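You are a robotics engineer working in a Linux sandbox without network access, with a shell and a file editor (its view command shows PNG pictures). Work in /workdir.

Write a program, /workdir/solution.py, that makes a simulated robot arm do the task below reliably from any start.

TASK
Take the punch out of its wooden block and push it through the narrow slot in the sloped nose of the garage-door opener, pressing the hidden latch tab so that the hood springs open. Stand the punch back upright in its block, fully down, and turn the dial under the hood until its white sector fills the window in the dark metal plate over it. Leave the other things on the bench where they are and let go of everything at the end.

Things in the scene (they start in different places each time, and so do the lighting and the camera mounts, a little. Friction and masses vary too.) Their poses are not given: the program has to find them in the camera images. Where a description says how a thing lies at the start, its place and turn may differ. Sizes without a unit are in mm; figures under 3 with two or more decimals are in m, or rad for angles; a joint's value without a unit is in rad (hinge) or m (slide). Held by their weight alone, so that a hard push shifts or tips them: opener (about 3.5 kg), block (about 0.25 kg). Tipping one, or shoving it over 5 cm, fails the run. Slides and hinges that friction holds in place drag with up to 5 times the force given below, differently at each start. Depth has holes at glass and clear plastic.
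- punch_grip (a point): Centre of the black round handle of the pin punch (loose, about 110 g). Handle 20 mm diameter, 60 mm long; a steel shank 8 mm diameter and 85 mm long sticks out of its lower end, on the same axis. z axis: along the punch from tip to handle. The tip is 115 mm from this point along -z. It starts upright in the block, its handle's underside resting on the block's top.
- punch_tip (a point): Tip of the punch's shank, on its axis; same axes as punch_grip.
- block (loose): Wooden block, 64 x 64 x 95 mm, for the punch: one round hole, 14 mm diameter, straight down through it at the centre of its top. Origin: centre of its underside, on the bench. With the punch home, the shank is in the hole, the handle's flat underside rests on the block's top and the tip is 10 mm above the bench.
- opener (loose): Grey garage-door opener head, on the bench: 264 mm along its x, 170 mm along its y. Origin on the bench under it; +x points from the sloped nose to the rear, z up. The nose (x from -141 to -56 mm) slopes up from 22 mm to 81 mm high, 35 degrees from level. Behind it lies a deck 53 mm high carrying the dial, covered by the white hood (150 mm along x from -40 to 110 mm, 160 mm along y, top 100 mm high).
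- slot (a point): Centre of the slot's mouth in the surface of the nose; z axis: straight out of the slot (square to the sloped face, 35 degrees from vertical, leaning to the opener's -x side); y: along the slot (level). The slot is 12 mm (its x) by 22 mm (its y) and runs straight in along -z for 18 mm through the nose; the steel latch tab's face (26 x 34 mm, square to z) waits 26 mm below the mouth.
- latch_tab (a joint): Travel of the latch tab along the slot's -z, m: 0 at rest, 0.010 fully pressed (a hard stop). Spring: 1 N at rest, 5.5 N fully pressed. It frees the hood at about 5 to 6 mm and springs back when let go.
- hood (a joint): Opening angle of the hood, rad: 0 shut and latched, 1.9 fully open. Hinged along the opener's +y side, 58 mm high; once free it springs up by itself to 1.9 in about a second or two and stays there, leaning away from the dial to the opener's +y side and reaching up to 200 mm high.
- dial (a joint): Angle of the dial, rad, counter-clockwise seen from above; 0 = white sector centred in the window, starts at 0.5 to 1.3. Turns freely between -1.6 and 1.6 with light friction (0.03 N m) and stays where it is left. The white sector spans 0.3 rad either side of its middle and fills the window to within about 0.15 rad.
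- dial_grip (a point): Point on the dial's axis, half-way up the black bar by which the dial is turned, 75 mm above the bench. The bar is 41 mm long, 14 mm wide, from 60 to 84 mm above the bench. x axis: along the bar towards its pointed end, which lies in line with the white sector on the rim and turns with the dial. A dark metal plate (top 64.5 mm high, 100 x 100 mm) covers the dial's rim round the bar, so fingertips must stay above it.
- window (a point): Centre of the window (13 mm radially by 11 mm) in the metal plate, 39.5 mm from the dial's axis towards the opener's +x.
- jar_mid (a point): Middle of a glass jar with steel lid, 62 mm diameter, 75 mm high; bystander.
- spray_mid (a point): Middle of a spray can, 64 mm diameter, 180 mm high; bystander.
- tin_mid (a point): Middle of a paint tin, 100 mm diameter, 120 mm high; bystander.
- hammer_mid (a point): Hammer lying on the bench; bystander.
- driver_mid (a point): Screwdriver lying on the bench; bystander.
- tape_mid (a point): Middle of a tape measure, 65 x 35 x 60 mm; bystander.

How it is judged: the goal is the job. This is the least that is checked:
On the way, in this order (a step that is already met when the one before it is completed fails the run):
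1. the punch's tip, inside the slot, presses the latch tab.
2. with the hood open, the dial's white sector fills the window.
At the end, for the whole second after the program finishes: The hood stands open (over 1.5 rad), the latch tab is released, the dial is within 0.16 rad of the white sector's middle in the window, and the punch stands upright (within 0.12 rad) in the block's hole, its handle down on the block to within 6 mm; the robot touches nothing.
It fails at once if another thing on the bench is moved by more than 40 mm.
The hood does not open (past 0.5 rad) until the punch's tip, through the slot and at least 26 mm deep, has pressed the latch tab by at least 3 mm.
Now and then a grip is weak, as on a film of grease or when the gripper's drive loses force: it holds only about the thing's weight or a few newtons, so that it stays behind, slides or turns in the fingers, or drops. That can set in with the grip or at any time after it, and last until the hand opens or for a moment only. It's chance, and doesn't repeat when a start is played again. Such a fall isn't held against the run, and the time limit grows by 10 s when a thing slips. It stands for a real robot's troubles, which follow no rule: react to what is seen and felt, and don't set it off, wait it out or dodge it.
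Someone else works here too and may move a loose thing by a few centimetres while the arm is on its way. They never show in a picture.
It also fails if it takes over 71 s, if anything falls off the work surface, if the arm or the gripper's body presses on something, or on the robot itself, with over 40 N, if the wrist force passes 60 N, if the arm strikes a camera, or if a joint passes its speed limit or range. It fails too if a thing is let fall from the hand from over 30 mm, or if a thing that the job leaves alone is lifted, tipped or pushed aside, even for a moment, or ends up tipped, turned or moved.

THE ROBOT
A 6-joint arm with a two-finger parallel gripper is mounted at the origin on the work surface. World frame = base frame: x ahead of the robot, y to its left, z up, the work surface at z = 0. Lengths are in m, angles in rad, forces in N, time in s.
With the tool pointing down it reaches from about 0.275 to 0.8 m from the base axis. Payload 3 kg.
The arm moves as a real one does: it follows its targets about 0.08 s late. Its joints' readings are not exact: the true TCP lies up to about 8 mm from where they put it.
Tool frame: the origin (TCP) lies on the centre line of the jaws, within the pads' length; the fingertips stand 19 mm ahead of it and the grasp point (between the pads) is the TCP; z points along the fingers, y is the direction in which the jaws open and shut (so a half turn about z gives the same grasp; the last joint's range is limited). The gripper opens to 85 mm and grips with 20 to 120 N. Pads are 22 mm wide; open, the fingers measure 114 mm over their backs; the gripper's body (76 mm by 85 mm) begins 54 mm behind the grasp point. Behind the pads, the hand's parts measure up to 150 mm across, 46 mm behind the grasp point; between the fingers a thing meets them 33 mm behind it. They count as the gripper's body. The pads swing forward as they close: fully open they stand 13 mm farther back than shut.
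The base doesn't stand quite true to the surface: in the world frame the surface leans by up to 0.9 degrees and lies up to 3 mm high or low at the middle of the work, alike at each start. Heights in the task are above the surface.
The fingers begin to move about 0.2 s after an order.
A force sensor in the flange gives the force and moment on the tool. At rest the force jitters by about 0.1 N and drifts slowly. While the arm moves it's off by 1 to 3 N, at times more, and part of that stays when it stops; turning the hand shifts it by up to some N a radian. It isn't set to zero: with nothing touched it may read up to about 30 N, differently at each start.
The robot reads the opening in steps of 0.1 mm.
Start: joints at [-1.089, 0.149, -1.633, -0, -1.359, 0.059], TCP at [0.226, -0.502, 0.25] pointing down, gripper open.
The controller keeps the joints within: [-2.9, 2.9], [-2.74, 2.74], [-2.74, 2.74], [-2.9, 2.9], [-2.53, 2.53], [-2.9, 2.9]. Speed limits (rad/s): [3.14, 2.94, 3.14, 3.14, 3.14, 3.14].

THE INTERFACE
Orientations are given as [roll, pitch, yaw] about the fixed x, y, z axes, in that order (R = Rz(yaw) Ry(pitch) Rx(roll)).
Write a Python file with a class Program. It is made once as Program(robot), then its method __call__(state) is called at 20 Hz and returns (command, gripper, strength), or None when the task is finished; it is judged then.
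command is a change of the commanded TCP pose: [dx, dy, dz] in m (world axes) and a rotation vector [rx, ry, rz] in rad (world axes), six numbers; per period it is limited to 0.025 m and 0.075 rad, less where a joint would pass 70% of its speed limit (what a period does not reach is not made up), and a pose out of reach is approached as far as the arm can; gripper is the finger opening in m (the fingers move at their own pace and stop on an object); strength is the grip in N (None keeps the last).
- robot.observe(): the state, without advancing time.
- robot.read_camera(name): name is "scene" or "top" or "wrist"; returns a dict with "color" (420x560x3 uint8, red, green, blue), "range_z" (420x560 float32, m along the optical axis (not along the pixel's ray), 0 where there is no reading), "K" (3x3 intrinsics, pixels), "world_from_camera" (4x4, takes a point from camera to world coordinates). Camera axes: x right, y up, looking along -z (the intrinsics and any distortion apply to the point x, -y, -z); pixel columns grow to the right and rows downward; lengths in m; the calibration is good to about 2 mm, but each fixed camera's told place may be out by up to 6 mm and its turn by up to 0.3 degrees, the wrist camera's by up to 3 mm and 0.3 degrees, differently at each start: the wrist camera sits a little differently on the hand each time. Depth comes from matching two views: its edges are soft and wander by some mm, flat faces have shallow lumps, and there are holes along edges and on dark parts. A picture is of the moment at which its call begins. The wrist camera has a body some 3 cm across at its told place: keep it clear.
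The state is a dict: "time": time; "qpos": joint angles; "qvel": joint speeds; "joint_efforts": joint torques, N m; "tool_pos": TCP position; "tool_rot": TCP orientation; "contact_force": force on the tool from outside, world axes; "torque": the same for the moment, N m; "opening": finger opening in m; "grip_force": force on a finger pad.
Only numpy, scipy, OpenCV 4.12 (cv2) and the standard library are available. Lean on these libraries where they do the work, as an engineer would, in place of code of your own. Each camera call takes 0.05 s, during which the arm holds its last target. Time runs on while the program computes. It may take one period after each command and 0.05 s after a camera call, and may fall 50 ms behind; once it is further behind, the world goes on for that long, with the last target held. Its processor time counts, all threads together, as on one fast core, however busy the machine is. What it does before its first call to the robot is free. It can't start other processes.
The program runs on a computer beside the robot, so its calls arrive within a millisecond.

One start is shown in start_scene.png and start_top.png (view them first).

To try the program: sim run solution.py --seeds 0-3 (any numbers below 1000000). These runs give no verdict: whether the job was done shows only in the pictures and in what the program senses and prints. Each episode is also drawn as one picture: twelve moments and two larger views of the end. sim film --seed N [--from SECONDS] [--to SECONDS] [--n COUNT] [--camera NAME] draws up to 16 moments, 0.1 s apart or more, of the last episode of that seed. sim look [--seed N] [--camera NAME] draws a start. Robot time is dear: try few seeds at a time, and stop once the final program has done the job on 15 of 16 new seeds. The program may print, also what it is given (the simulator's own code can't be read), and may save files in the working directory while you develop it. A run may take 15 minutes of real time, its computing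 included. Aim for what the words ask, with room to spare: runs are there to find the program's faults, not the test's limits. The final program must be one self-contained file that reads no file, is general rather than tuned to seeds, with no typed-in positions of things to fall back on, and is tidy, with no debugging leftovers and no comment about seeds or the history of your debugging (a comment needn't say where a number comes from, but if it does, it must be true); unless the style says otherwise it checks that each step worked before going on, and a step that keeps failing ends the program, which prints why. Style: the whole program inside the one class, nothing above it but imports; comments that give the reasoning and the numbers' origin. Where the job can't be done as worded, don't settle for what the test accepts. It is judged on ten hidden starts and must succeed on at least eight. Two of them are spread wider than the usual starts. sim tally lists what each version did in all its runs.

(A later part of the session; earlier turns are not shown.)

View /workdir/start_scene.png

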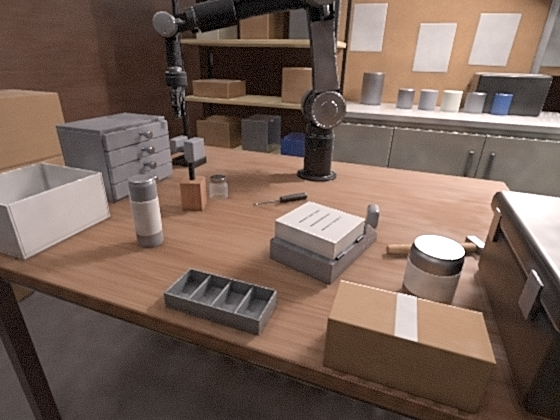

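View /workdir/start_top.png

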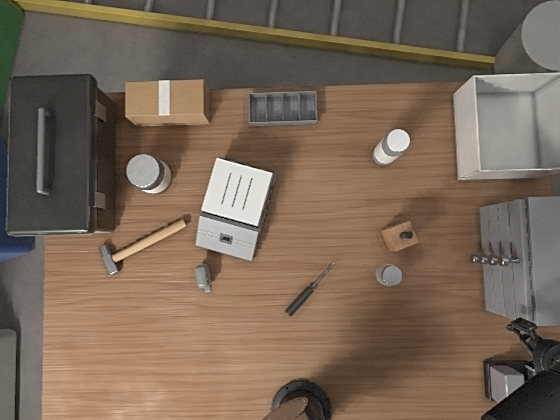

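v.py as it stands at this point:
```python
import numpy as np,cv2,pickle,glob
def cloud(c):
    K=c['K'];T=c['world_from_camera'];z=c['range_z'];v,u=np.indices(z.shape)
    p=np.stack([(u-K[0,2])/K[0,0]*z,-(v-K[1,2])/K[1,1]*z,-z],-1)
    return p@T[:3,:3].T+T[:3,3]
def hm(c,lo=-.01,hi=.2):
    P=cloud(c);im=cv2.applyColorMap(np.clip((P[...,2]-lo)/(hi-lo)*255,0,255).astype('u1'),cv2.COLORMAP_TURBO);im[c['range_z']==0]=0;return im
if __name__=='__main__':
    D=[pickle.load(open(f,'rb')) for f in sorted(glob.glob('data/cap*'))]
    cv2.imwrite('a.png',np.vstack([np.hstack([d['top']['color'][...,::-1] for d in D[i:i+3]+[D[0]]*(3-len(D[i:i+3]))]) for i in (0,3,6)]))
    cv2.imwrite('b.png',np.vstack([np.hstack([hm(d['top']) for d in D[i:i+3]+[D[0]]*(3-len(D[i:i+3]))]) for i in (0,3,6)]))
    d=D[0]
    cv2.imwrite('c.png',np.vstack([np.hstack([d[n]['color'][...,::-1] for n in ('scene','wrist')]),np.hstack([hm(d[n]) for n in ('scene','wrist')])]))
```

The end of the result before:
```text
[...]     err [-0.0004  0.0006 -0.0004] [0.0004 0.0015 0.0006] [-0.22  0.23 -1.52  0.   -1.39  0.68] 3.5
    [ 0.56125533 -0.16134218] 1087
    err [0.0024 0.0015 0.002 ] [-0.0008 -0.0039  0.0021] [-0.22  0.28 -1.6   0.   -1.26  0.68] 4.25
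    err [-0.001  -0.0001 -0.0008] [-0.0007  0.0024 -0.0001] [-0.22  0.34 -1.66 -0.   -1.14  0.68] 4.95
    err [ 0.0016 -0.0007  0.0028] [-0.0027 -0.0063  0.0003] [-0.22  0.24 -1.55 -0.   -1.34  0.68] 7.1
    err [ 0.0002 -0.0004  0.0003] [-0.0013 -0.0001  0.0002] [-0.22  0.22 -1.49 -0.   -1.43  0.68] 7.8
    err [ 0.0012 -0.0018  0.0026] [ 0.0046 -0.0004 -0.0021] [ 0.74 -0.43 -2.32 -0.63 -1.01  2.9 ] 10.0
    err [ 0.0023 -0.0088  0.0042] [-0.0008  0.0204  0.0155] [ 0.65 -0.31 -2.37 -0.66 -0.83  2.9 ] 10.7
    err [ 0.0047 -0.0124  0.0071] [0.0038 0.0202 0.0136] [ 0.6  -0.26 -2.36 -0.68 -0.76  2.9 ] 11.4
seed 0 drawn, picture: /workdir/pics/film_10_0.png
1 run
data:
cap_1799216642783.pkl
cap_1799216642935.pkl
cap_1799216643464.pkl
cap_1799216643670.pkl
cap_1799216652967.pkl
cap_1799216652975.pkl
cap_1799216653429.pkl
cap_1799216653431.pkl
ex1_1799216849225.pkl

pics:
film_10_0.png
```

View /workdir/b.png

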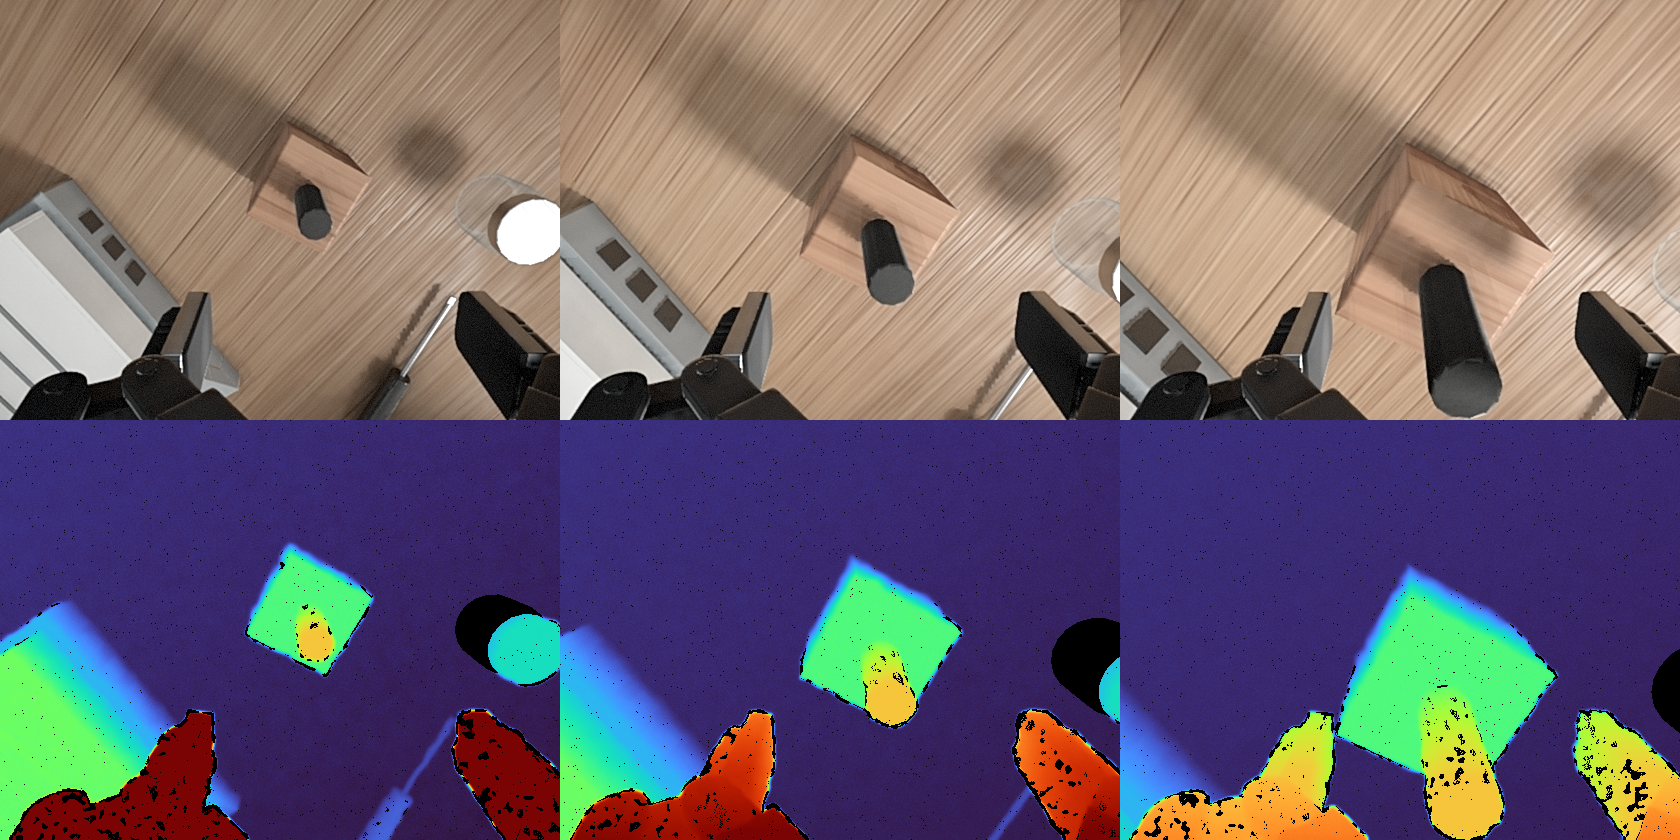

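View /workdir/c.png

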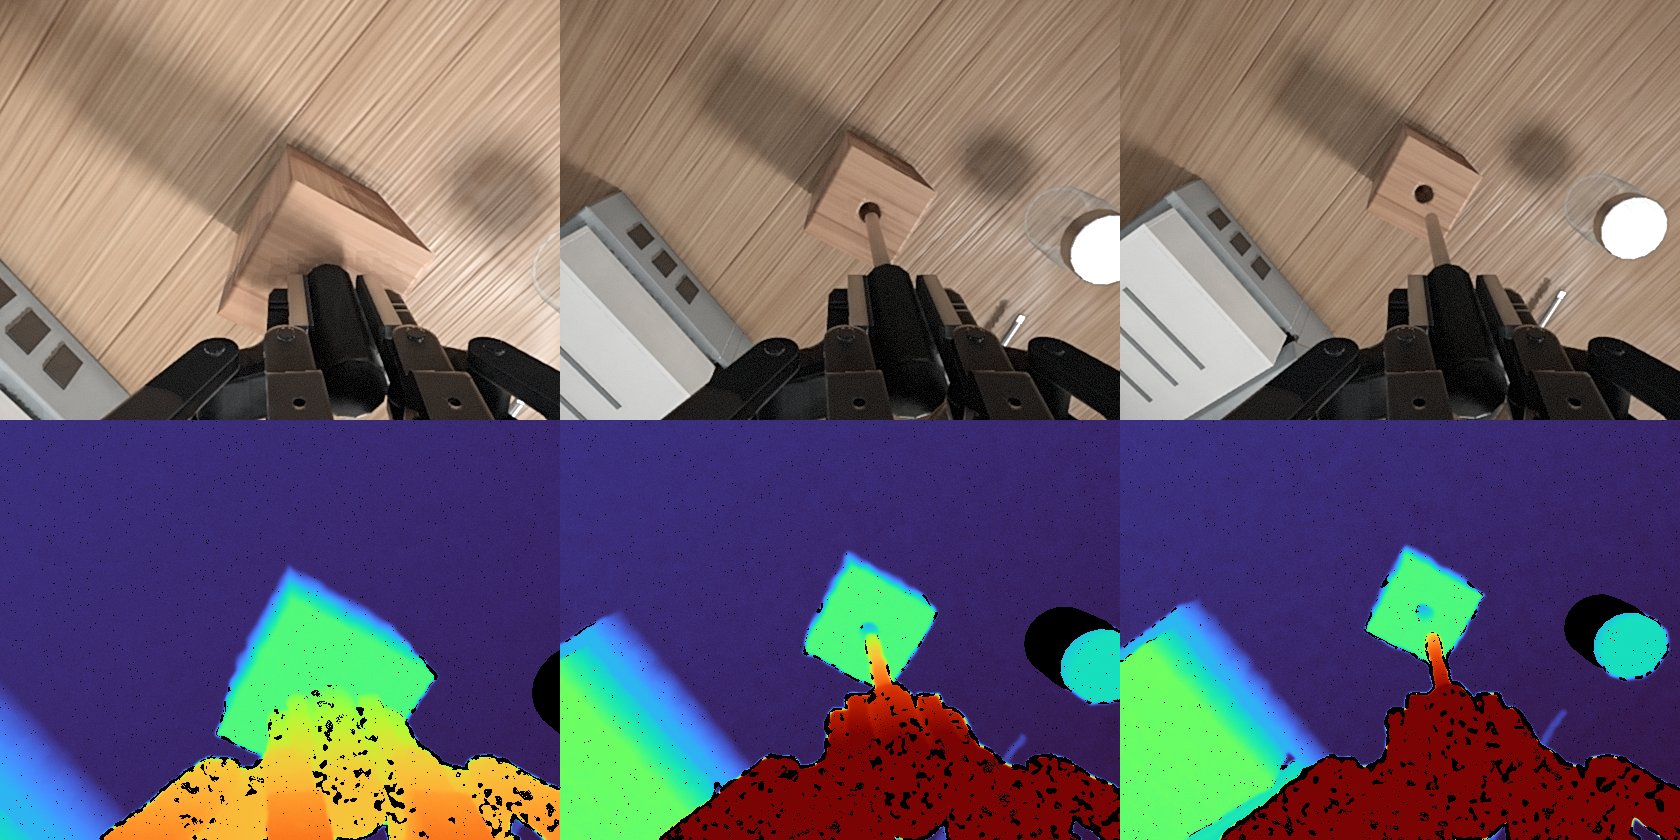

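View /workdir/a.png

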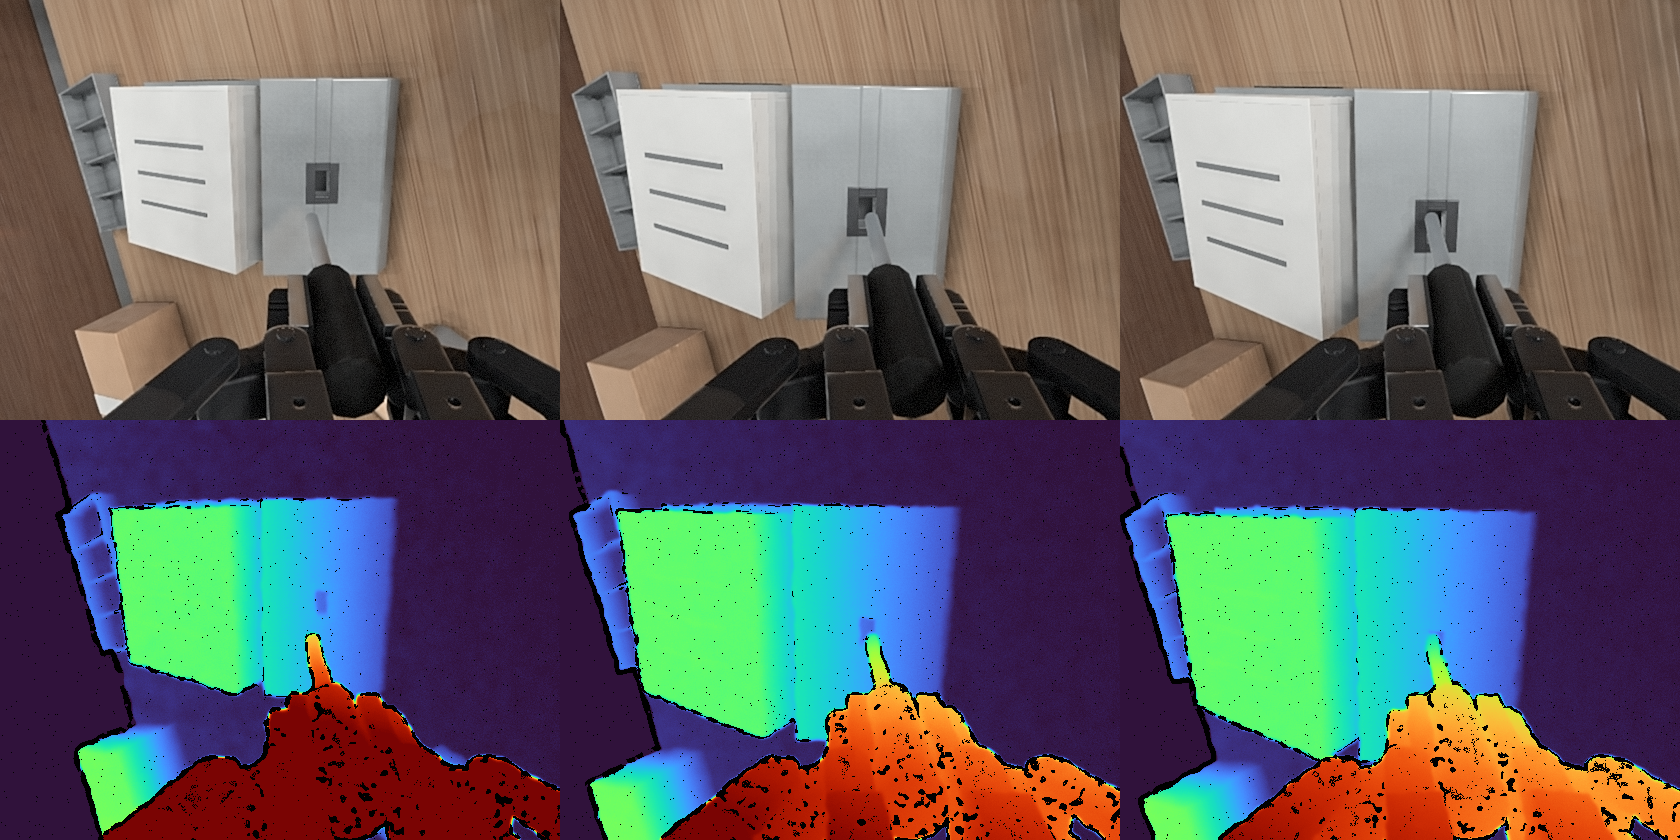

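```bash
cd /workdir; cat > kin.py <<'E'
import numpy as np,pickle,glob
from scipy.spatial.transform import Rotation as Rot
from scipy.optimize import least_squares
import itertools
np.set_printoptions(precision=4,suppress=True,linewidth=170)
log,pics=pickle.load(open(sorted(glob.glob('data/ex1*'))[0],'rb'))
Q=np.array([l['qpos'] for l in log]);P=np.array([l['tool_pos'] for l in log]);R=Rot.from_euler('xyz',[l['tool_rot'] for l in log])
def chain(q,sg):
    Rs=[];r=Rot.identity(len(q))
    for i,a in enumerate('zyyzyz'):
        r=r*Rot.from_euler(a,sg[i]*q[:,i]);Rs.append(r)
    return Rs
res=[]
for sg in itertools.product([1,-1],repeat=6):
    Rs=chain(Q,sg);d=Rs[-1].inv()*R;res.append(((d*d.mean().inv()).magnitude().max(),sg,d.mean().as_rotvec()))
res.sort(key=lambda x:x[0]);print(res[:3])
Rs=chain(Q,res[0][1])
A=np.concatenate([Rs[0].as_matrix(),Rs[1].as_matrix()[:,:,[0,2]],Rs[2].as_matrix()[:,:,[0,2]],Rs[3].as_matrix()[:,:,[1]],Rs[5].as_matrix()[:,:,[2]]],2)
x=np.linalg.lstsq(A.reshape(-1,A.shape[2]),P.ravel(),rcond=None)[0];print(x,abs(A@x-P).max())
c=P[0]+np.cumsum([l['cmd'][:3] for l in log[:-1]],0)
for i in range(55,160): print(round(log[i]['time'],2),c[i-1],(P[i]-c[i-1])*1000,log[i]['contact_force'],round(log[i]['opening'],4),round(log[i]['grip_force'],1))
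E
python3 kin.py
```

View /workdir/pics/film_10_0.png

```text
[(np.float64(8.176098078080397e-16), (1, 1, -1, 1, -1, 1), array([0.    , 0.    , 3.1416])), (np.float64(0.8125625609268314), (1, 1, 1, 1, 1, 1), array([-0.4693,  0.4789,  3.0692])), (np.float64(0.8177976898317012), (1, -1, -1, 1, -1, 1), array([-0.4075,  0.073 , -3.0479]))]
[ 0.      0.0181  0.283  -0.      0.3768 -0.      0.5043 -0.0504  0.2996] 9.992007221626409e-16
2.85 [ 0.5316 -0.1745  0.2645] [-16.9698  -5.8904   0.8965] [  3.0018   7.2338 -13.0644] 0.085 0.0
2.9 [ 0.5393 -0.1703  0.2634] [-15.4865  -5.07     0.5841] [  3.4688   7.6472 -13.1749] 0.085 0.0
2.95 [ 0.5458 -0.1668  0.2624] [-13.9029  -4.1687   0.2253] [  3.2636   8.3774 -12.8389] 0.085 0.0
3.0 [ 0.5513 -0.1638  0.2615] [-12.1851  -3.2238  -0.1274] [  2.4667   6.9998 -13.4009] 0.085 0.0
3.05 [ 0.5556 -0.1614  0.2609] [-10.0839  -2.3254  -0.3765] [  3.292    7.6871 -13.2691] 0.085 0.0
3.1 [ 0.5588 -0.1598  0.2604] [-7.6045 -1.5298 -0.4273] [  3.4236   9.0095 -13.272 ] 0.085 0.0
3.15 [ 0.5606 -0.1587  0.2601] [-5.0948 -0.7335 -0.4288] [  3.1804   8.1252 -14.1098] 0.085 0.0
3.2 [ 0.5613 -0.1584  0.26  ] [-2.7434  0.1054 -0.4914] [  2.6787   7.9624 -13.4755] 0.085 0.0
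3.25 [ 0.5613 -0.1584  0.26  ] [-1.1536  0.6331 -0.5388] [  3.069    8.0232 -13.0514] 0.085 0.0
3.3 [ 0.5613 -0.1584  0.26  ] [-0.6661  0.6731 -0.4434] [  2.5851   8.0875 -13.4742] 0.085 0.0
3.35 [ 0.5613 -0.1584  0.26  ] [-0.6011  0.6512 -0.4178] [  2.35     8.0344 -13.1986] 0.085 0.0
3.4 [ 0.5613 -0.1584  0.26  ] [-0.5339  0.6397 -0.4039] [  2.2573   8.0612 -13.3446] 0.085 0.0
3.45 [ 0.5613 -0.1584  0.26  ] [-0.4844  0.6376 -0.4234] [  2.2245   8.106  -13.4233] 0.085 0.0
3.5 [ 0.5613 -0.1584  0.26  ] [-0.4278  0.6233 -0.4042] [  2.2568   8.3609 -13.2643] 0.085 0.0
3.6 [ 0.5613 -0.1585  0.2573] [-0.3089  0.7163  2.2564] [  1.7094   8.266  -13.5595] 0.085 0.0
3.65 [ 0.5613 -0.1588  0.2497] [0.5115 0.8502 9.8584] [  1.4377   8.3745 -13.6807] 0.085 0.0
3.7 [ 0.5613 -0.1593  0.2384] [ 2.8587  0.7947 19.9652] [  2.6013   7.9952 -11.0626] 0.085 0.0
3.75 [ 0.5613 -0.1599  0.225 ] [ 4.8261  0.9207 26.8885] [  3.0432   8.2272 -11.742 ] 0.085 0.0
3.8 [ 0.5613 -0.1604  0.2116] [ 5.5013  1.3346 28.7522] [  3.4391   7.6235 -11.5265] 0.085 0.0
3.85 [ 0.5613 -0.1609  0.2003] [ 5.2733  1.861  26.061 ] [  3.5513   7.8068 -12.8122] 0.085 0.0
3.9 [ 0.5613 -0.1612  0.1927] [ 4.7149  2.314  19.934 ] [  3.0336   7.6175 -15.3292] 0.085 0.0
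3.95 [ 0.5613 -0.1613  0.19  ] [ 4.1225  2.5597 11.5754] [  2.8025   8.5136 -15.2563] 0.085 0.0
4.0 [ 0.5613 -0.1613  0.19  ] [3.4808 2.6968 4.7604] [  2.0642   8.8891 -14.9774] 0.085 0.0
4.05 [ 0.5613 -0.1613  0.19  ] [2.8563 2.8343 2.1309] [  2.7923   8.4177 -14.4278] 0.085 0.0
4.1 [ 0.5613 -0.1613  0.19  ] [2.7796 2.8587 2.0107] [  2.9412   8.3283 -12.7646] 0.085 0.0
4.15 [ 0.5613 -0.1613  0.19  ] [2.6981 2.6183 1.9789] [  2.7809   8.718  -12.8928] 0.085 0.0
4.2 [ 0.5613 -0.1613  0.19  ] [2.5463 2.0703 1.981 ] [  3.0015   8.5759 -12.9013] 0.085 0.0
4.25 [ 0.5613 -0.1613  0.19  ] [2.3659 1.5013 1.9582] [  3.5883   8.2653 -12.7097] 0.085 0.0
4.35 [ 0.5613 -0.1613  0.187 ] [1.3075 0.7501 4.0663] [  2.8985   7.9055 -13.6367] 0.085 0.0
4.4 [ 0.5613 -0.1613  0.1787] [ 1.0025  0.4793 11.327 ] [  2.0899   8.4174 -12.2853] 0.085 0.0
4.45 [ 0.5613 -0.1613  0.1667] [ 1.4555  0.1141 19.4527] [  3.2496   8.6119 -11.6939] 0.085 0.0
4.5 [ 0.5613 -0.1613  0.1533] [ 2.0109 -0.4159 24.2174] [  3.0667   7.9363 -11.981 ] 0.085 0.0
4.55 [ 0.5613 -0.1613  0.1413] [ 2.0473 -0.6116 23.9328] [  3.8288   9.1364 -13.4226] 0.085 0.0
4.6 [ 0.5613 -0.1613  0.133 ] [ 1.4582 -0.5119 18.7168] [  3.5259   8.6847 -13.835 ] 0.085 0.0
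4.65 [ 0.5613 -0.1613  0.13  ] [ 0.5016 -0.3557  9.8552] [  3.4362   8.1397 -15.3168] 0.085 0.0
4.7 [ 0.5613 -0.1613  0.13  ] [-0.4518 -0.1726  2.191 ] [  2.4818   7.7997 -14.6226] 0.085 0.0
4.75 [ 0.5613 -0.1613  0.13  ] [-0.9722 -0.0828 -0.6692] [  2.5869   7.6051 -14.2312] 0.085 0.0
4.8 [ 0.5613 -0.1613  0.13  ] [-0.9717 -0.0936 -0.8034] [  3.2111   8.063  -13.3464] 0.085 0.0
4.85 [ 0.5613 -0.1613  0.13  ] [-0.9715 -0.0943 -0.8121] [  3.0469   7.7152 -13.4461] 0.085 0.0
4.9 [ 0.5613 -0.1613  0.13  ] [-0.9784 -0.0886 -0.8091] [  3.0311   8.13   -13.4628] 0.085 0.0
4.95 [ 0.5613 -0.1613  0.13  ] [-0.9778 -0.0973 -0.8157] [  3.0234   8.185  -13.5235] 0.085 0.0
5.05 [ 0.5613 -0.1613  0.13  ] [-0.9818 -0.0853 -0.8249] [  2.6561   8.0031 -13.3981] 0.085 0.0
5.1 [ 0.5613 -0.1613  0.13  ] [-0.9825 -0.0938 -0.8219] [  2.8844   7.9096 -13.5489] 0.085 0.0
5.15 [ 0.5613 -0.1613  0.13  ] [-0.9857 -0.0869 -0.826 ] [  2.7387   8.0301 -13.5174] 0.085 0.0
5.2 [ 0.5613 -0.1613  0.13  ] [-0.9915 -0.103  -0.8236] [  2.6777   8.0309 -13.6935] 0.085 0.0
5.25 [ 0.5613 -0.1613  0.13  ] [-0.9767 -0.0979 -0.8186] [  2.6543   7.6117 -13.5082] 0.0795 0.0
5.3 [ 0.5613 -0.1613  0.13  ] [-0.9816 -0.0982 -0.8251] [  2.974    8.1394 -13.6654] 0.0728 0.0
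5.35 [ 0.5613 -0.1613  0.13  ] [-0.9806 -0.0922 -0.8141] [  3.021    8.2702 -13.0823] 0.0658 0.0
5.4 [ 0.5613 -0.1613  0.13  ] [-0.9797 -0.0957 -0.8216] [  2.7664   8.142  -13.6387] 0.0585 0.0
5.45 [ 0.5613 -0.1613  0.13  ] [-0.9853 -0.0998 -0.8156] [  2.848    8.0472 -13.3665] 0.0512 0.0
5.5 [ 0.5613 -0.1613  0.13  ] [-0.9839 -0.098  -0.8267] [  2.7159   7.939  -13.732 ] 0.0434 0.0
5.55 [ 0.5613 -0.1613  0.13  ] [-0.9751 -0.0913 -0.811 ] [  2.9466   7.8202 -13.1684] 0.0357 0.0
5.6 [ 0.5613 -0.1613  0.13  ] [-0.9764 -0.0977 -0.8102] [  2.7083   7.635  -13.6153] 0.0277 0.0
5.65 [ 0.5613 -0.1613  0.13  ] [-0.9957 -0.1096 -0.797 ] [-0.2365  6.0678 -9.9923] 0.0197 4.8
5.7 [ 0.5613 -0.1613  0.13  ] [-0.7523 -0.1578 -0.6182] [  2.5307   7.8616 -11.9123] 0.0186 58.4
5.75 [ 0.5613 -0.1613  0.13  ] [-0.7261 -0.1548 -0.6058] [  3.0235   7.8011 -12.9902] 0.0186 58.4
5.8 [ 0.5613 -0.1613  0.13  ] [-0.7295 -0.1519 -0.5974] [  2.871    7.9411 -13.0525] 0.0186 58.4
5.85 [ 0.5613 -0.1613  0.13  ] [-0.7286 -0.1585 -0.6129] [  2.9336   7.7999 -12.938 ] 0.0186 58.4
5.9 [ 0.5613 -0.1613  0.13  ] [-0.7226 -0.1583 -0.5999] [  2.9169   7.9114 -12.842 ] 0.0186 58.4
5.95 [ 0.5613 -0.1613  0.13  ] [-0.7195 -0.1548 -0.599 ] [  3.0375   7.8187 -12.9662] 0.0186 58.4
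6.0 [ 0.5613 -0.1613  0.13  ] [-0.7353 -0.1548 -0.6114] [  3.2326   7.8785 -12.7868] 0.0186 58.4
6.05 [ 0.5613 -0.1613  0.13  ] [-0.6587 -0.1632 -0.5619] [  3.0904   7.7606 -14.7712] 0.0186 58.5
6.1 [ 0.5613 -0.1613  0.13  ] [-0.4072 -0.2287 -0.323 ] [  3.1372   8.4995 -14.8336] 0.0186 58.5
6.15 [ 0.5613 -0.1613  0.13  ] [-0.218  -0.2664 -0.1488] [  3.2561   8.0862 -15.0015] 0.0186 58.5
6.2 [ 0.5613 -0.1613  0.13  ] [-0.133  -0.289  -0.0655] [  3.1814   8.1993 -14.8612] 0.0186 58.5
6.3 [ 0.5613 -0.1613  0.1321] [-0.1162 -0.2831 -2.1821] [  3.0607   8.0734 -15.0147] 0.0186 58.5
6.35 [ 0.5613 -0.1613  0.1383] [ 0.1687 -0.3615 -7.8537] [  2.5281   8.1999 -15.6743] 0.0186 58.5
6.4 [ 0.5613 -0.1613  0.1481] [  1.2086  -0.593  -14.4175] [  3.0323   7.8851 -17.33  ] 0.0186 58.5
6.45 [ 0.5613 -0.1613  0.1607] [  0.9856  -0.5373 -19.7966] [  2.7083   8.572  -17.2301] 0.0186 58.5
6.5 [ 0.5613 -0.1613  0.175 ] [  0.4793  -0.4221 -23.1302] [  1.2849   7.8439 -17.0491] 0.0186 58.5
6.55 [ 0.5613 -0.1613  0.19  ] [  0.6405  -0.4678 -24.2912] [  1.2829   7.203  -16.335 ] 0.0186 58.5
6.6 [ 0.5613 -0.1613  0.2043] [  1.1604  -0.5843 -23.2752] [  2.3893   7.274  -15.6121] 0.0186 58.5
6.65 [ 0.5613 -0.1613  0.2169] [  1.607   -0.6826 -20.2737] [  3.3712   8.3891 -15.2634] 0.0186 58.5
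6.7 [ 0.5613 -0.1613  0.2267] [  1.8813  -0.7518 -15.6468] [  4.0807   8.4908 -13.5829] 0.0186 58.5
6.75 [ 0.5613 -0.1613  0.2329] [ 2.2518 -0.8527 -9.686 ] [  2.9183   7.9114 -13.4172] 0.0186 58.5
6.8 [ 0.5613 -0.1613  0.235 ] [ 2.6416 -0.9446 -2.8911] [  2.46     7.9822 -13.579 ] 0.0186 58.5
6.85 [ 0.5613 -0.1613  0.235 ] [ 2.6823 -0.9508  1.9196] [  3.6606   8.1153 -13.1239] 0.0186 58.5
6.9 [ 0.5613 -0.1613  0.235 ] [ 2.2565 -0.8625  2.8366] [  2.4753   8.1763 -13.9479] 0.0186 58.5
6.95 [ 0.5613 -0.1613  0.235 ] [ 2.0808 -0.8085  2.8413] [  2.788    8.5172 -14.3043] 0.0186 58.5
7.0 [ 0.5613 -0.1613  0.235 ] [ 1.954  -0.7833  2.8375] [  2.8      8.717  -14.7742] 0.0186 58.5
7.05 [ 0.5613 -0.1613  0.235 ] [ 1.7687 -0.7448  2.8306] [  2.8918   8.013  -14.7775] 0.0186 58.5
7.1 [ 0.5613 -0.1613  0.235 ] [ 1.6024 -0.7123  2.8228] [  2.7431   8.6146 -14.8993] 0.0186 58.5
7.2 [ 0.5613 -0.1613  0.2372] [ 1.3693 -0.6509  0.586 ] [  3.0216   8.6378 -15.1034] 0.0186 58.5
7.25 [ 0.5613 -0.1613  0.2435] [ 0.6596 -0.4903 -5.6541] [  3.4611   8.1082 -15.7438] 0.0186 58.5
7.3 [ 0.5613 -0.1613  0.2525] [ -1.0926  -0.081  -13.8759] [  3.057    7.6495 -17.0337] 0.0186 58.5
7.35 [ 0.5613 -0.1613  0.2625] [ -2.4167   0.2176 -19.2489] [  3.2677   8.2703 -16.4191] 0.0186 58.5
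7.4 [ 0.5613 -0.1613  0.2715] [ -2.5477   0.2245 -19.5329] [  2.4372   8.344  -15.0178] 0.0186 58.5
7.45 [ 0.5613 -0.1613  0.2778] [ -1.8848   0.0868 -15.4353] [  2.6635   8.8805 -14.8429] 0.0186 58.5
7.5 [ 0.5613 -0.1613  0.28  ] [-1.069  -0.1014 -8.473 ] [  2.8584   8.4979 -13.3264] 0.0186 58.5
7.55 [ 0.5613 -0.1613  0.28  ] [-0.3016 -0.2778 -2.31  ] [  3.2316   8.6175 -13.5305] 0.0186 58.5
7.6 [ 0.5613 -0.1613  0.28  ] [ 0.1845 -0.3896  0.1366] [  3.1769   8.2776 -14.3733] 0.0186 58.5
7.65 [ 0.5613 -0.1613  0.28  ] [ 0.1852 -0.3906  0.2935] [  3.094    8.197  -15.2782] 0.0186 58.5
7.7 [ 0.5613 -0.1613  0.28  ] [ 0.1849 -0.3841  0.2972] [  3.0154   8.2866 -15.3669] 0.0186 58.5
7.75 [ 0.5613 -0.1613  0.28  ] [ 0.1884 -0.3864  0.3028] [  2.969    8.439  -15.6632] 0.0186 58.5
7.8 [ 0.5613 -0.1613  0.28  ] [ 0.1916 -0.3949  0.2963] [  3.2799   8.5478 -15.5145] 0.0186 58.5
7.9 [ 0.561  -0.1608  0.2799] [ 0.4396 -0.9574  0.3666] [  2.9796   8.5224 -15.634 ] 0.0186 58.5
7.95 [ 0.5603 -0.1591  0.2798] [ 1.176  -2.68    0.8551] [  2.9823   8.4474 -15.8486] 0.0186 58.5
8.0 [ 0.559  -0.1562  0.2794] [ 1.9554 -5.4262  2.2656] [  3.4542   8.0305 -14.7564] 0.0186 58.5
8.05 [ 0.5573 -0.1523  0.279 ] [ 2.0027 -8.6478  3.0448] [  3.5617   8.5229 -15.0757] 0.0186 58.5
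8.1 [ 0.5551 -0.1472  0.2785] [  2.4743 -11.7073   2.9189] [  3.8126   7.5787 -14.3503] 0.0186 58.5
8.15 [ 0.5525 -0.1411  0.2778] [  3.0203 -13.9695   2.4944] [  2.8959   6.7225 -14.8816] 0.0186 58.5
8.2 [ 0.5494 -0.1341  0.277 ] [  3.3847 -15.8162   2.3307] [  2.8394   7.6064 -14.4061] 0.0186 58.5
8.25 [ 0.5459 -0.126   0.2762] [  3.8406 -17.4417   2.3935] [  3.752    6.5641 -14.5871] 0.0186 58.5
8.3 [ 0.5421 -0.1171  0.2752] [  4.4648 -18.9218   2.5188] [  4.4202   7.0459 -14.7563] 0.0186 58.5
8.35 [ 0.5378 -0.1073  0.2741] [  5.1187 -20.2836   2.6644] [  3.1341   6.1351 -14.2073] 0.0186 58.5
```

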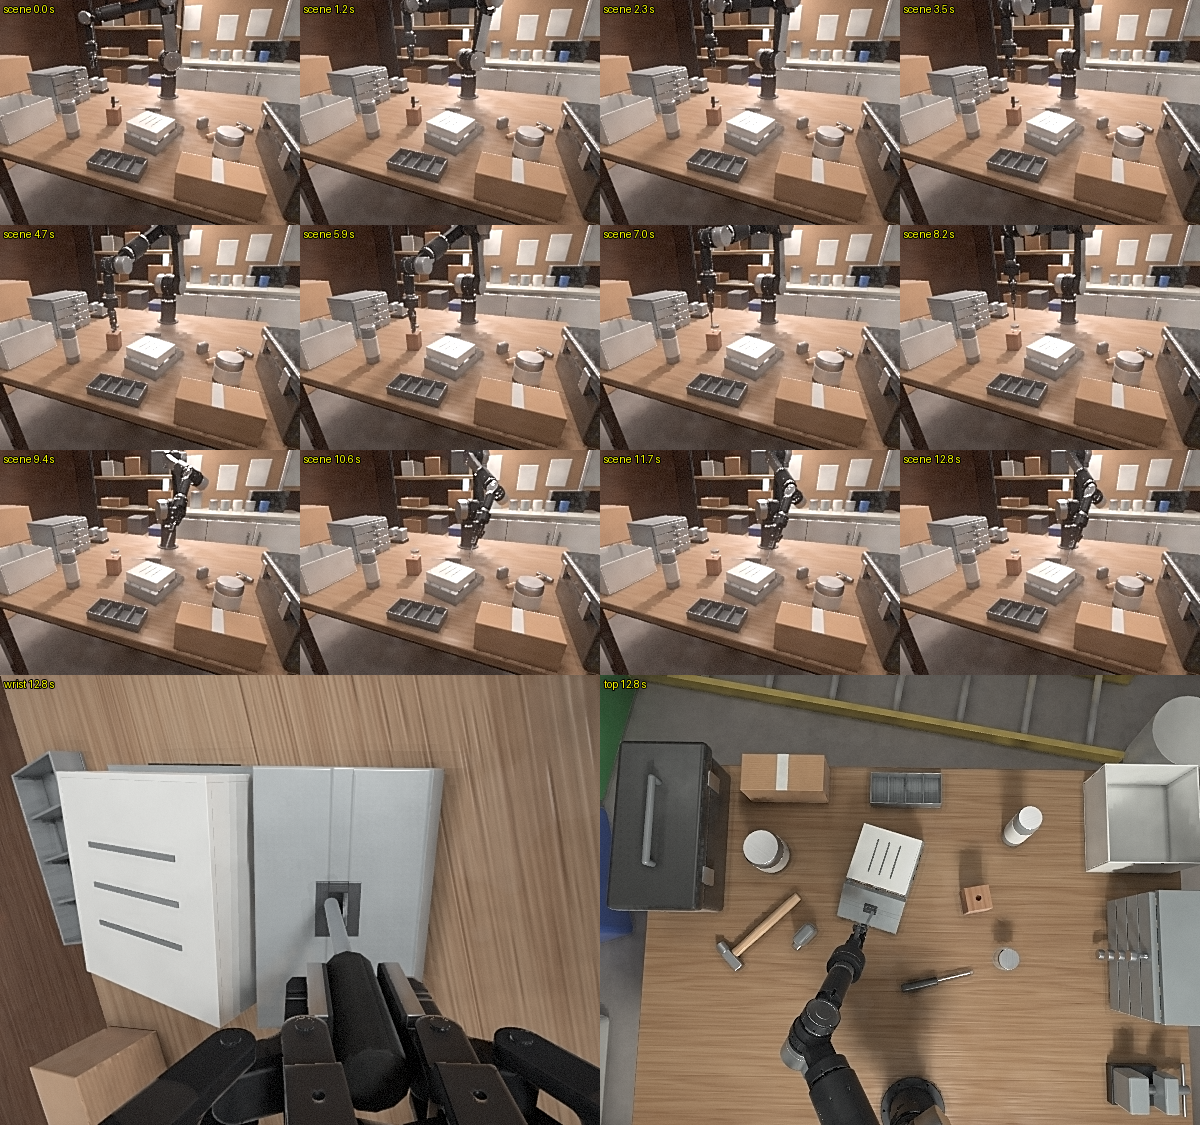

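```bash
cd /workdir; cat > an1.py <<'E'
import numpy as np,pickle,glob,cv2
from scipy.spatial.transform import Rotation as Rot
from scipy.optimize import least_squares
from v import *
np.set_printoptions(precision=2,suppress=True,linewidth=170)
log,pics=pickle.load(open(sorted(glob.glob('data/ex1*'))[0],'rb'))
def proj(c,P):
    T=c['world_from_camera'];q=(P-T[:3,3])@T[:3,:3];K=c['K']
    return np.stack([K[0,2]+K[0,0]*q[...,0]/-q[...,2],K[1,2]-K[1,1]*q[...,1]/-q[...,2]],-1)
ims=[]
for n in ['b5','b6','s1','s2','s3']:
    c,st=pics[n];R=Rot.from_euler('xyz',st['tool_rot']).as_matrix();P=(cloud(c)-st['tool_pos'])@R
    T=c['world_from_camera'];print(n,(T[:3,3]-st['tool_pos'])@R*1000)
    ok=(c['range_z']>0)&(np.hypot(P[...,0],P[...,1])<.016)
    for z in np.arange(0.0,.13,.01):
        q=P[ok&(P[...,2]>z)&(P[...,2]<z+.01)]*1000
        if len(q)>3: print('  ',round(z,2),len(q),'x',np.percentile(q[:,0],[10,50,90]),'y',np.percentile(q[:,1],[3,50,97]))
    im=cv2.resize(c['color'][180:300,270:370,::-1],None,fx=4,fy=4,interpolation=cv2.INTER_CUBIC)
    for z in np.arange(.03,.121,.01):
        for y in(-.004,.004):
            u=proj(c,st['tool_pos']+R@[0,y,z]);cv2.circle(im,tuple(((u-[270,180]+.5)*4).astype(int)),1,(0,0,255),-1)
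    d=cv2.applyColorMap(np.clip((c['range_z'][180:300,270:370]-.12)/.2*255,0,255).astype('u1'),cv2.COLORMAP_TURBO)
    ims.append(np.vstack([im,cv2.resize(d,None,fx=4,fy=4,interpolation=0)]))
cv2.imwrite('a.png',np.hstack(ims))
print('--')
for n in ['b1','b2','b3','b5','b6']:
    c,st=pics[n];P=cloud(c);ok=c['range_z']>0;r=np.linalg.norm(P[...,:2]-[.5612,-.1613],axis=2)
    m=ok&(r<.05)&(abs(P[...,2]-.097)<.006);z=np.median(P[m][:,2]);m&=abs(P[...,2]-z)<.0025
    print(n,'top',z*1000,P[m][:,2].std()*1000,cv2.minAreaRect(P[m][:,:2].astype('f4')*1000),'table',np.median(P[ok&(r<.12)&(P[...,2]<.01)][:,2])*1000)
    m=ok&(r<.015)&(abs(P[...,2]-z-.06)<.003)
    if m.any():print('   handle',P[m].mean(0)*1000,m.sum())
E
python3 an1.py
cat > reach.py <<'E'
import numpy as np
from scipy.spatial.transform import Rotation as Rot
from scipy.optimize import least_squares
np.set_printoptions(precision=2,suppress=True,linewidth=170)
def fk(q):
    R=np.eye(3);p=np.zeros(3)
    for a,s,o,x in zip('zyyzyz',(1,1,-1,1,-1,1),([0,.0181,.283],[0,0,.3768],[0,0,.5043],[0,-.0504,0],[0,0,0],[0,0,.2996]),q):
        R=R@Rot.from_euler(a,s*x).as_matrix();p=p+R@o
    return p,R@np.diag([-1,-1,1])
def ik(p,R):
    f=lambda q:(lambda a,b:np.r_[a-p,.3*Rot.from_matrix(b@R.T).as_rotvec()])(*fk(q))
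    r=least_squares(f,[np.arctan2(p[1],p[0]),0,-2,0,-1,0]);return r.x,r.cost
if __name__=='__main__':
  a=np.radians(35)
  for x in(.5,.53,.55,.62):
   for y,yaw in((0,0),(-.1,.4),(-.1,-.4),(.22,-.4),(.22,.4)):
    Ro=Rot.from_euler('z',yaw);n=Ro.apply([-np.sin(a),0,np.cos(a)]);sl=[x,y,0]+Ro.apply([-.0985,0,.0515])
    R=(Ro*Rot.from_euler('y',-a)*Rot.from_euler('xyz',[np.pi,0,0])).as_matrix()
    print(x,y,yaw,ik(sl+n*.15,R)[0],ik(sl+n*.083,R)[0])
E
python3 reach.py
```

View /workdir/a.png

```text
b5 [  75.11  -16.85 -123.87]
   0.0 920 x [ 5.68  8.6  10.27] y [-11.47  -0.37  11.5 ]
   0.01 624 x [6.14 8.71 9.9 ] y [-12.41   0.76  11.43]
   0.02 181 x [ 3.96  8.34 10.  ] y [-14.34   0.45  11.79]
   0.03 52 x [-0.88  4.21  6.19] y [-14.15   0.18  15.43]
   0.04 128 x [0.67 3.43 3.94] y [-7.63  0.03  4.12]
   0.05 128 x [-0.08  3.61  4.28] y [-1.97  0.38  4.63]
   0.06 101 x [-2.03  3.62  4.2 ] y [-1.82  0.48  5.36]
   0.07 106 x [-1.97  3.45  4.38] y [-1.67 -0.05  5.38]
   0.08 97 x [-5.13  3.53  4.51] y [-2.19 -0.04  5.6 ]
   0.09 78 x [-4.88  2.81  3.94] y [-2.45 -0.    7.56]
   0.1 76 x [-9.1   2.14  3.48] y [-2.36  0.62  7.96]
   0.11 42 x [-12.27  -1.46   2.11] y [-2.32  1.08  9.11]
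   0.12 49 x [-13.52  -6.71  -0.46] y [-2.55 -0.49  8.52]
b6 [  75.11  -16.85 -123.87]
   0.0 915 x [ 5.82  8.71 10.18] y [-11.58  -0.19  11.64]
   0.01 568 x [6.47 8.79 9.85] y [-12.37  -0.97  10.77]
   0.02 176 x [3.92 7.84 9.72] y [-12.98  -0.04  12.15]
   0.03 58 x [-0.05  3.81  5.78] y [-11.45  -0.64   9.93]
   0.04 119 x [1.17 3.28 3.77] y [-3.15  0.09  3.56]
   0.05 128 x [-2.88  3.54  4.13] y [-2.09  0.29  5.38]
   0.06 95 x [-2.66  3.56  4.2 ] y [-1.63  0.12  5.03]
   0.07 94 x [-0.15  3.72  4.47] y [-1.65  0.44  6.08]
   0.08 84 x [-0.65  4.06  4.72] y [-2.07  0.22  7.05]
   0.09 72 x [-2.99  3.45  4.4 ] y [-2.18  0.41  5.22]
   0.1 48 x [-3.83  3.1   4.21] y [-1.9   0.72  5.82]
   0.11 17 x [-4.96  1.11  2.75] y [-1.    1.06  6.26]
   0.12 15 x [-10.04  -2.08  -0.27] y [-0.97  0.95  7.67]
s1 [  75.11  -16.84 -123.87]
   0.0 866 x [ 5.54  8.76 10.17] y [-11.64   1.57  11.8 ]
   0.01 666 x [6.05 8.76 9.81] y [-12.09   0.03  11.33]
   0.02 171 x [4.75 8.16 9.88] y [-10.08   0.28  12.  ]
   0.03 78 x [-1.93  3.96  6.37] y [-13.7    0.81  14.17]
   0.04 124 x [-1.24  3.56  4.05] y [-2.78  0.7  10.78]
   0.05 112 x [-0.31  3.52  4.04] y [-1.65  0.34  4.82]
   0.06 102 x [-1.87  3.1   3.74] y [-2.01  0.06  6.94]
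   0.07 95 x [-1.16  3.49  4.11] y [-2.13 -0.07  6.65]
   0.08 88 x [-3.97  3.63  4.44] y [-2.04  0.01  6.57]
   0.09 68 x [-4.51  3.34  4.07] y [-1.93  0.51  6.31]
   0.1 45 x [-6.06  2.67  3.86] y [-1.75  1.3   6.53]
   0.11 25 x [-10.69  -2.11   1.66] y [-1.37  1.29  7.72]
   0.12 14 x [-10.86  -3.07   0.06] y [-0.73  2.79  7.62]
s2 [  75.11  -16.85 -123.88]
   0.0 979 x [ 5.65  8.63 10.32] y [-11.33  -0.44  11.53]
   0.01 653 x [6.23 8.54 9.81] y [-11.75  -0.33  11.17]
   0.02 182 x [3.56 8.12 9.72] y [-14.33  -1.16  12.57]
   0.03 57 x [1.67 4.5  6.65] y [-4.49  0.4  15.37]
   0.04 118 x [1.03 3.55 4.19] y [-2.53  0.4   9.17]
   0.05 120 x [0.94 3.61 4.32] y [-1.87  0.16  4.04]
   0.06 97 x [-0.55  3.78  4.29] y [-1.94 -0.07  4.77]
   0.07 90 x [0.33 3.72 4.54] y [-2.12 -0.13  5.25]
   0.08 77 x [-0.48  3.92  4.66] y [-2.25 -0.07  3.75]
   0.09 65 x [0.01 3.5  4.31] y [-2.37 -0.17  3.67]
   0.1 52 x [-1.73  2.86  4.04] y [-2.28  0.17  4.33]
   0.11 23 x [-4.96  0.25  1.92] y [-1.72  1.38  6.04]
   0.12 18 x [-6.41 -2.15 -0.72] y [-1.37  3.16  7.1 ]
s3 [  75.12  -16.84 -123.87]
   0.0 1008 x [ 5.91  8.69 10.14] y [-11.36   0.75  11.69]
   0.01 631 x [6.39 8.73 9.84] y [-12.4   -0.19  11.07]
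   0.02 197 x [3.83 8.32 9.75] y [-14.24  -0.02  12.82]
   0.03 68 x [-1.17  4.58  6.71] y [-13.19   0.35  12.56]
   0.04 121 x [2.01 3.88 4.45] y [-1.74  0.51  4.41]
   0.05 123 x [0.21 3.86 4.5 ] y [-1.9   0.02  5.37]
   0.06 109 x [-1.85  3.82  4.34] y [-2.34 -0.49  5.8 ]
   0.07 97 x [-3.6   3.63  4.46] y [-2.49 -0.2   6.4 ]
   0.08 99 x [-6.73  3.3   4.35] y [-2.53 -0.13  5.71]
   0.09 78 x [-8.06  3.01  4.19] y [-2.6   0.37  8.01]
   0.1 65 x [-7.84  2.21  4.07] y [-2.63  0.42  8.19]
   0.11 46 x [-9.79 -0.94  2.14] y [-2.77 -0.68  8.98]
   0.12 57 x [-12.43  -5.86  -0.85] y [-3.16 -2.21  6.36]
--
b1 top 101.99479681703444 0.6733849710429397 ((560.6074829101562, -160.67465209960938), (64.57698822021484, 63.4803352355957), 10.68166446685791) table 7.217082928975854
   handle [ 560.78 -160.89  161.86] 760
b2 top 102.18485312785724 0.5963553513134205 ((561.0610961914062, -161.4265899658203), (64.36849212646484, 65.53731536865234), 9.785746574401855) table 7.44705401083165
   handle [ 561.14 -161.58  162.14] 1524
b3 top 102.31975254767471 0.5389555157722989 ((564.811279296875, -159.80374145507812), (79.64360809326172, 70.46951293945312), 15.030532836914062) table 7.801939151472023
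   handle [ 561.23 -162.02  162.28] 3535
b5 top 102.03730503135891 0.6437690984067949 ((561.7127075195312, -161.2798309326172), (64.63573455810547, 64.45933532714844), 8.978039741516113) table 7.376348860366893
   handle [ 564.6  -164.47  161.95] 60
b6 top 101.93222691594065 0.7021005452812007 ((561.3922729492188, -161.30966186523438), (63.96063995361328, 64.16352081298828), 10.706542015075684) table 7.19873228653789
   handle [ 559.63 -161.72  162.99] 8
0.5 0 0 [ 0.22 -1.3  -2.81 -0.15 -1.03  0.26] [ 0.17 -0.95 -2.81 -0.16 -0.68  0.27]
0.5 -0.1 0.4 [-0.87 -0.47 -2.39  0.65 -1.12 -1.53] [-0.76 -0.32 -2.4   0.72 -0.93 -1.56]
0.5 -0.1 -0.4 [ 0.37 -1.06 -2.77 -0.49 -1.02  0.94] [ 0.23 -0.76 -2.77 -0.56 -0.7   0.99]
0.5 0.22 -0.4 [ 1.18 -0.13 -2.25 -0.69 -1.13  1.91] [ 1.07 -0.03 -2.29 -0.76 -0.97  1.95]
0.5 0.22 0.4 [ 0.61 -0.97 -2.71 -0.16 -0.81  0.29] [ 0.57 -0.65 -2.69 -0.2  -0.51  0.32]
0.53 0 0 [ 0.18 -1.08 -2.74 -0.14 -0.88  0.24] [ 0.15 -0.74 -2.73 -0.16 -0.56  0.26]
0.53 -0.1 0.4 [-0.8  -0.4  -2.34  0.66 -1.06 -1.49] [-0.7  -0.25 -2.35  0.73 -0.88 -1.53]
0.53 -0.1 -0.4 [ 0.32 -0.88 -2.71 -0.5  -0.9   0.95] [ 0.2  -0.6  -2.7  -0.6  -0.61  1.02]
0.53 0.22 -0.4 [ 1.11 -0.09 -2.22 -0.7  -1.09  1.87] [ 1.01  0.02 -2.25 -0.78 -0.93  1.91]
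0.53 0.22 0.4 [ 0.53 -0.82 -2.64 -0.11 -0.71  0.19] [ 0.51 -0.52 -2.61 -0.15 -0.44  0.22]
0.55 0 0 [ 0.17 -0.95 -2.7  -0.13 -0.79  0.23] [ 0.14 -0.63 -2.68 -0.16 -0.5   0.26]
0.55 -0.1 0.4 [-0.76 -0.36 -2.31  0.66 -1.02 -1.46] [-0.66 -0.2  -2.31  0.73 -0.85 -1.5 ]
0.55 -0.1 -0.4 [ 0.29 -0.77 -2.66 -0.52 -0.83  0.96] [ 0.18 -0.51 -2.65 -0.63 -0.56  1.05]
0.55 0.22 -0.4 [ 1.06 -0.06 -2.19 -0.71 -1.06  1.84] [ 0.97  0.05 -2.22 -0.79 -0.91  1.88]
0.55 0.22 0.4 [ 0.49 -0.72 -2.59 -0.08 -0.66  0.14] [ 0.47 -0.44 -2.56 -0.11 -0.41  0.16]
0.62 0 0 [ 0.12 -0.6  -2.53 -0.12 -0.6   0.2 ] [ 0.1  -0.33 -2.49 -0.16 -0.38  0.24]
0.62 -0.1 0.4 [-0.63 -0.19 -2.18  0.66 -0.92 -1.38] [-0.55 -0.04 -2.17  0.73 -0.77 -1.42]
0.62 -0.1 -0.4 [ 0.22 -0.47 -2.5  -0.56 -0.67  0.98] [ 0.13 -0.24 -2.47 -0.7  -0.47  1.1 ]
0.62 0.22 -0.4 [ 0.93  0.05 -2.09 -0.73 -0.99  1.74] [ 0.85  0.16 -2.09 -0.81 -0.85  1.78]
0.62 0.22 0.4 [ 0.38 -0.44 -2.42  0.02 -0.55 -0.04] [ 0.38 -0.2  -2.37  0.03 -0.36 -0.05]
```

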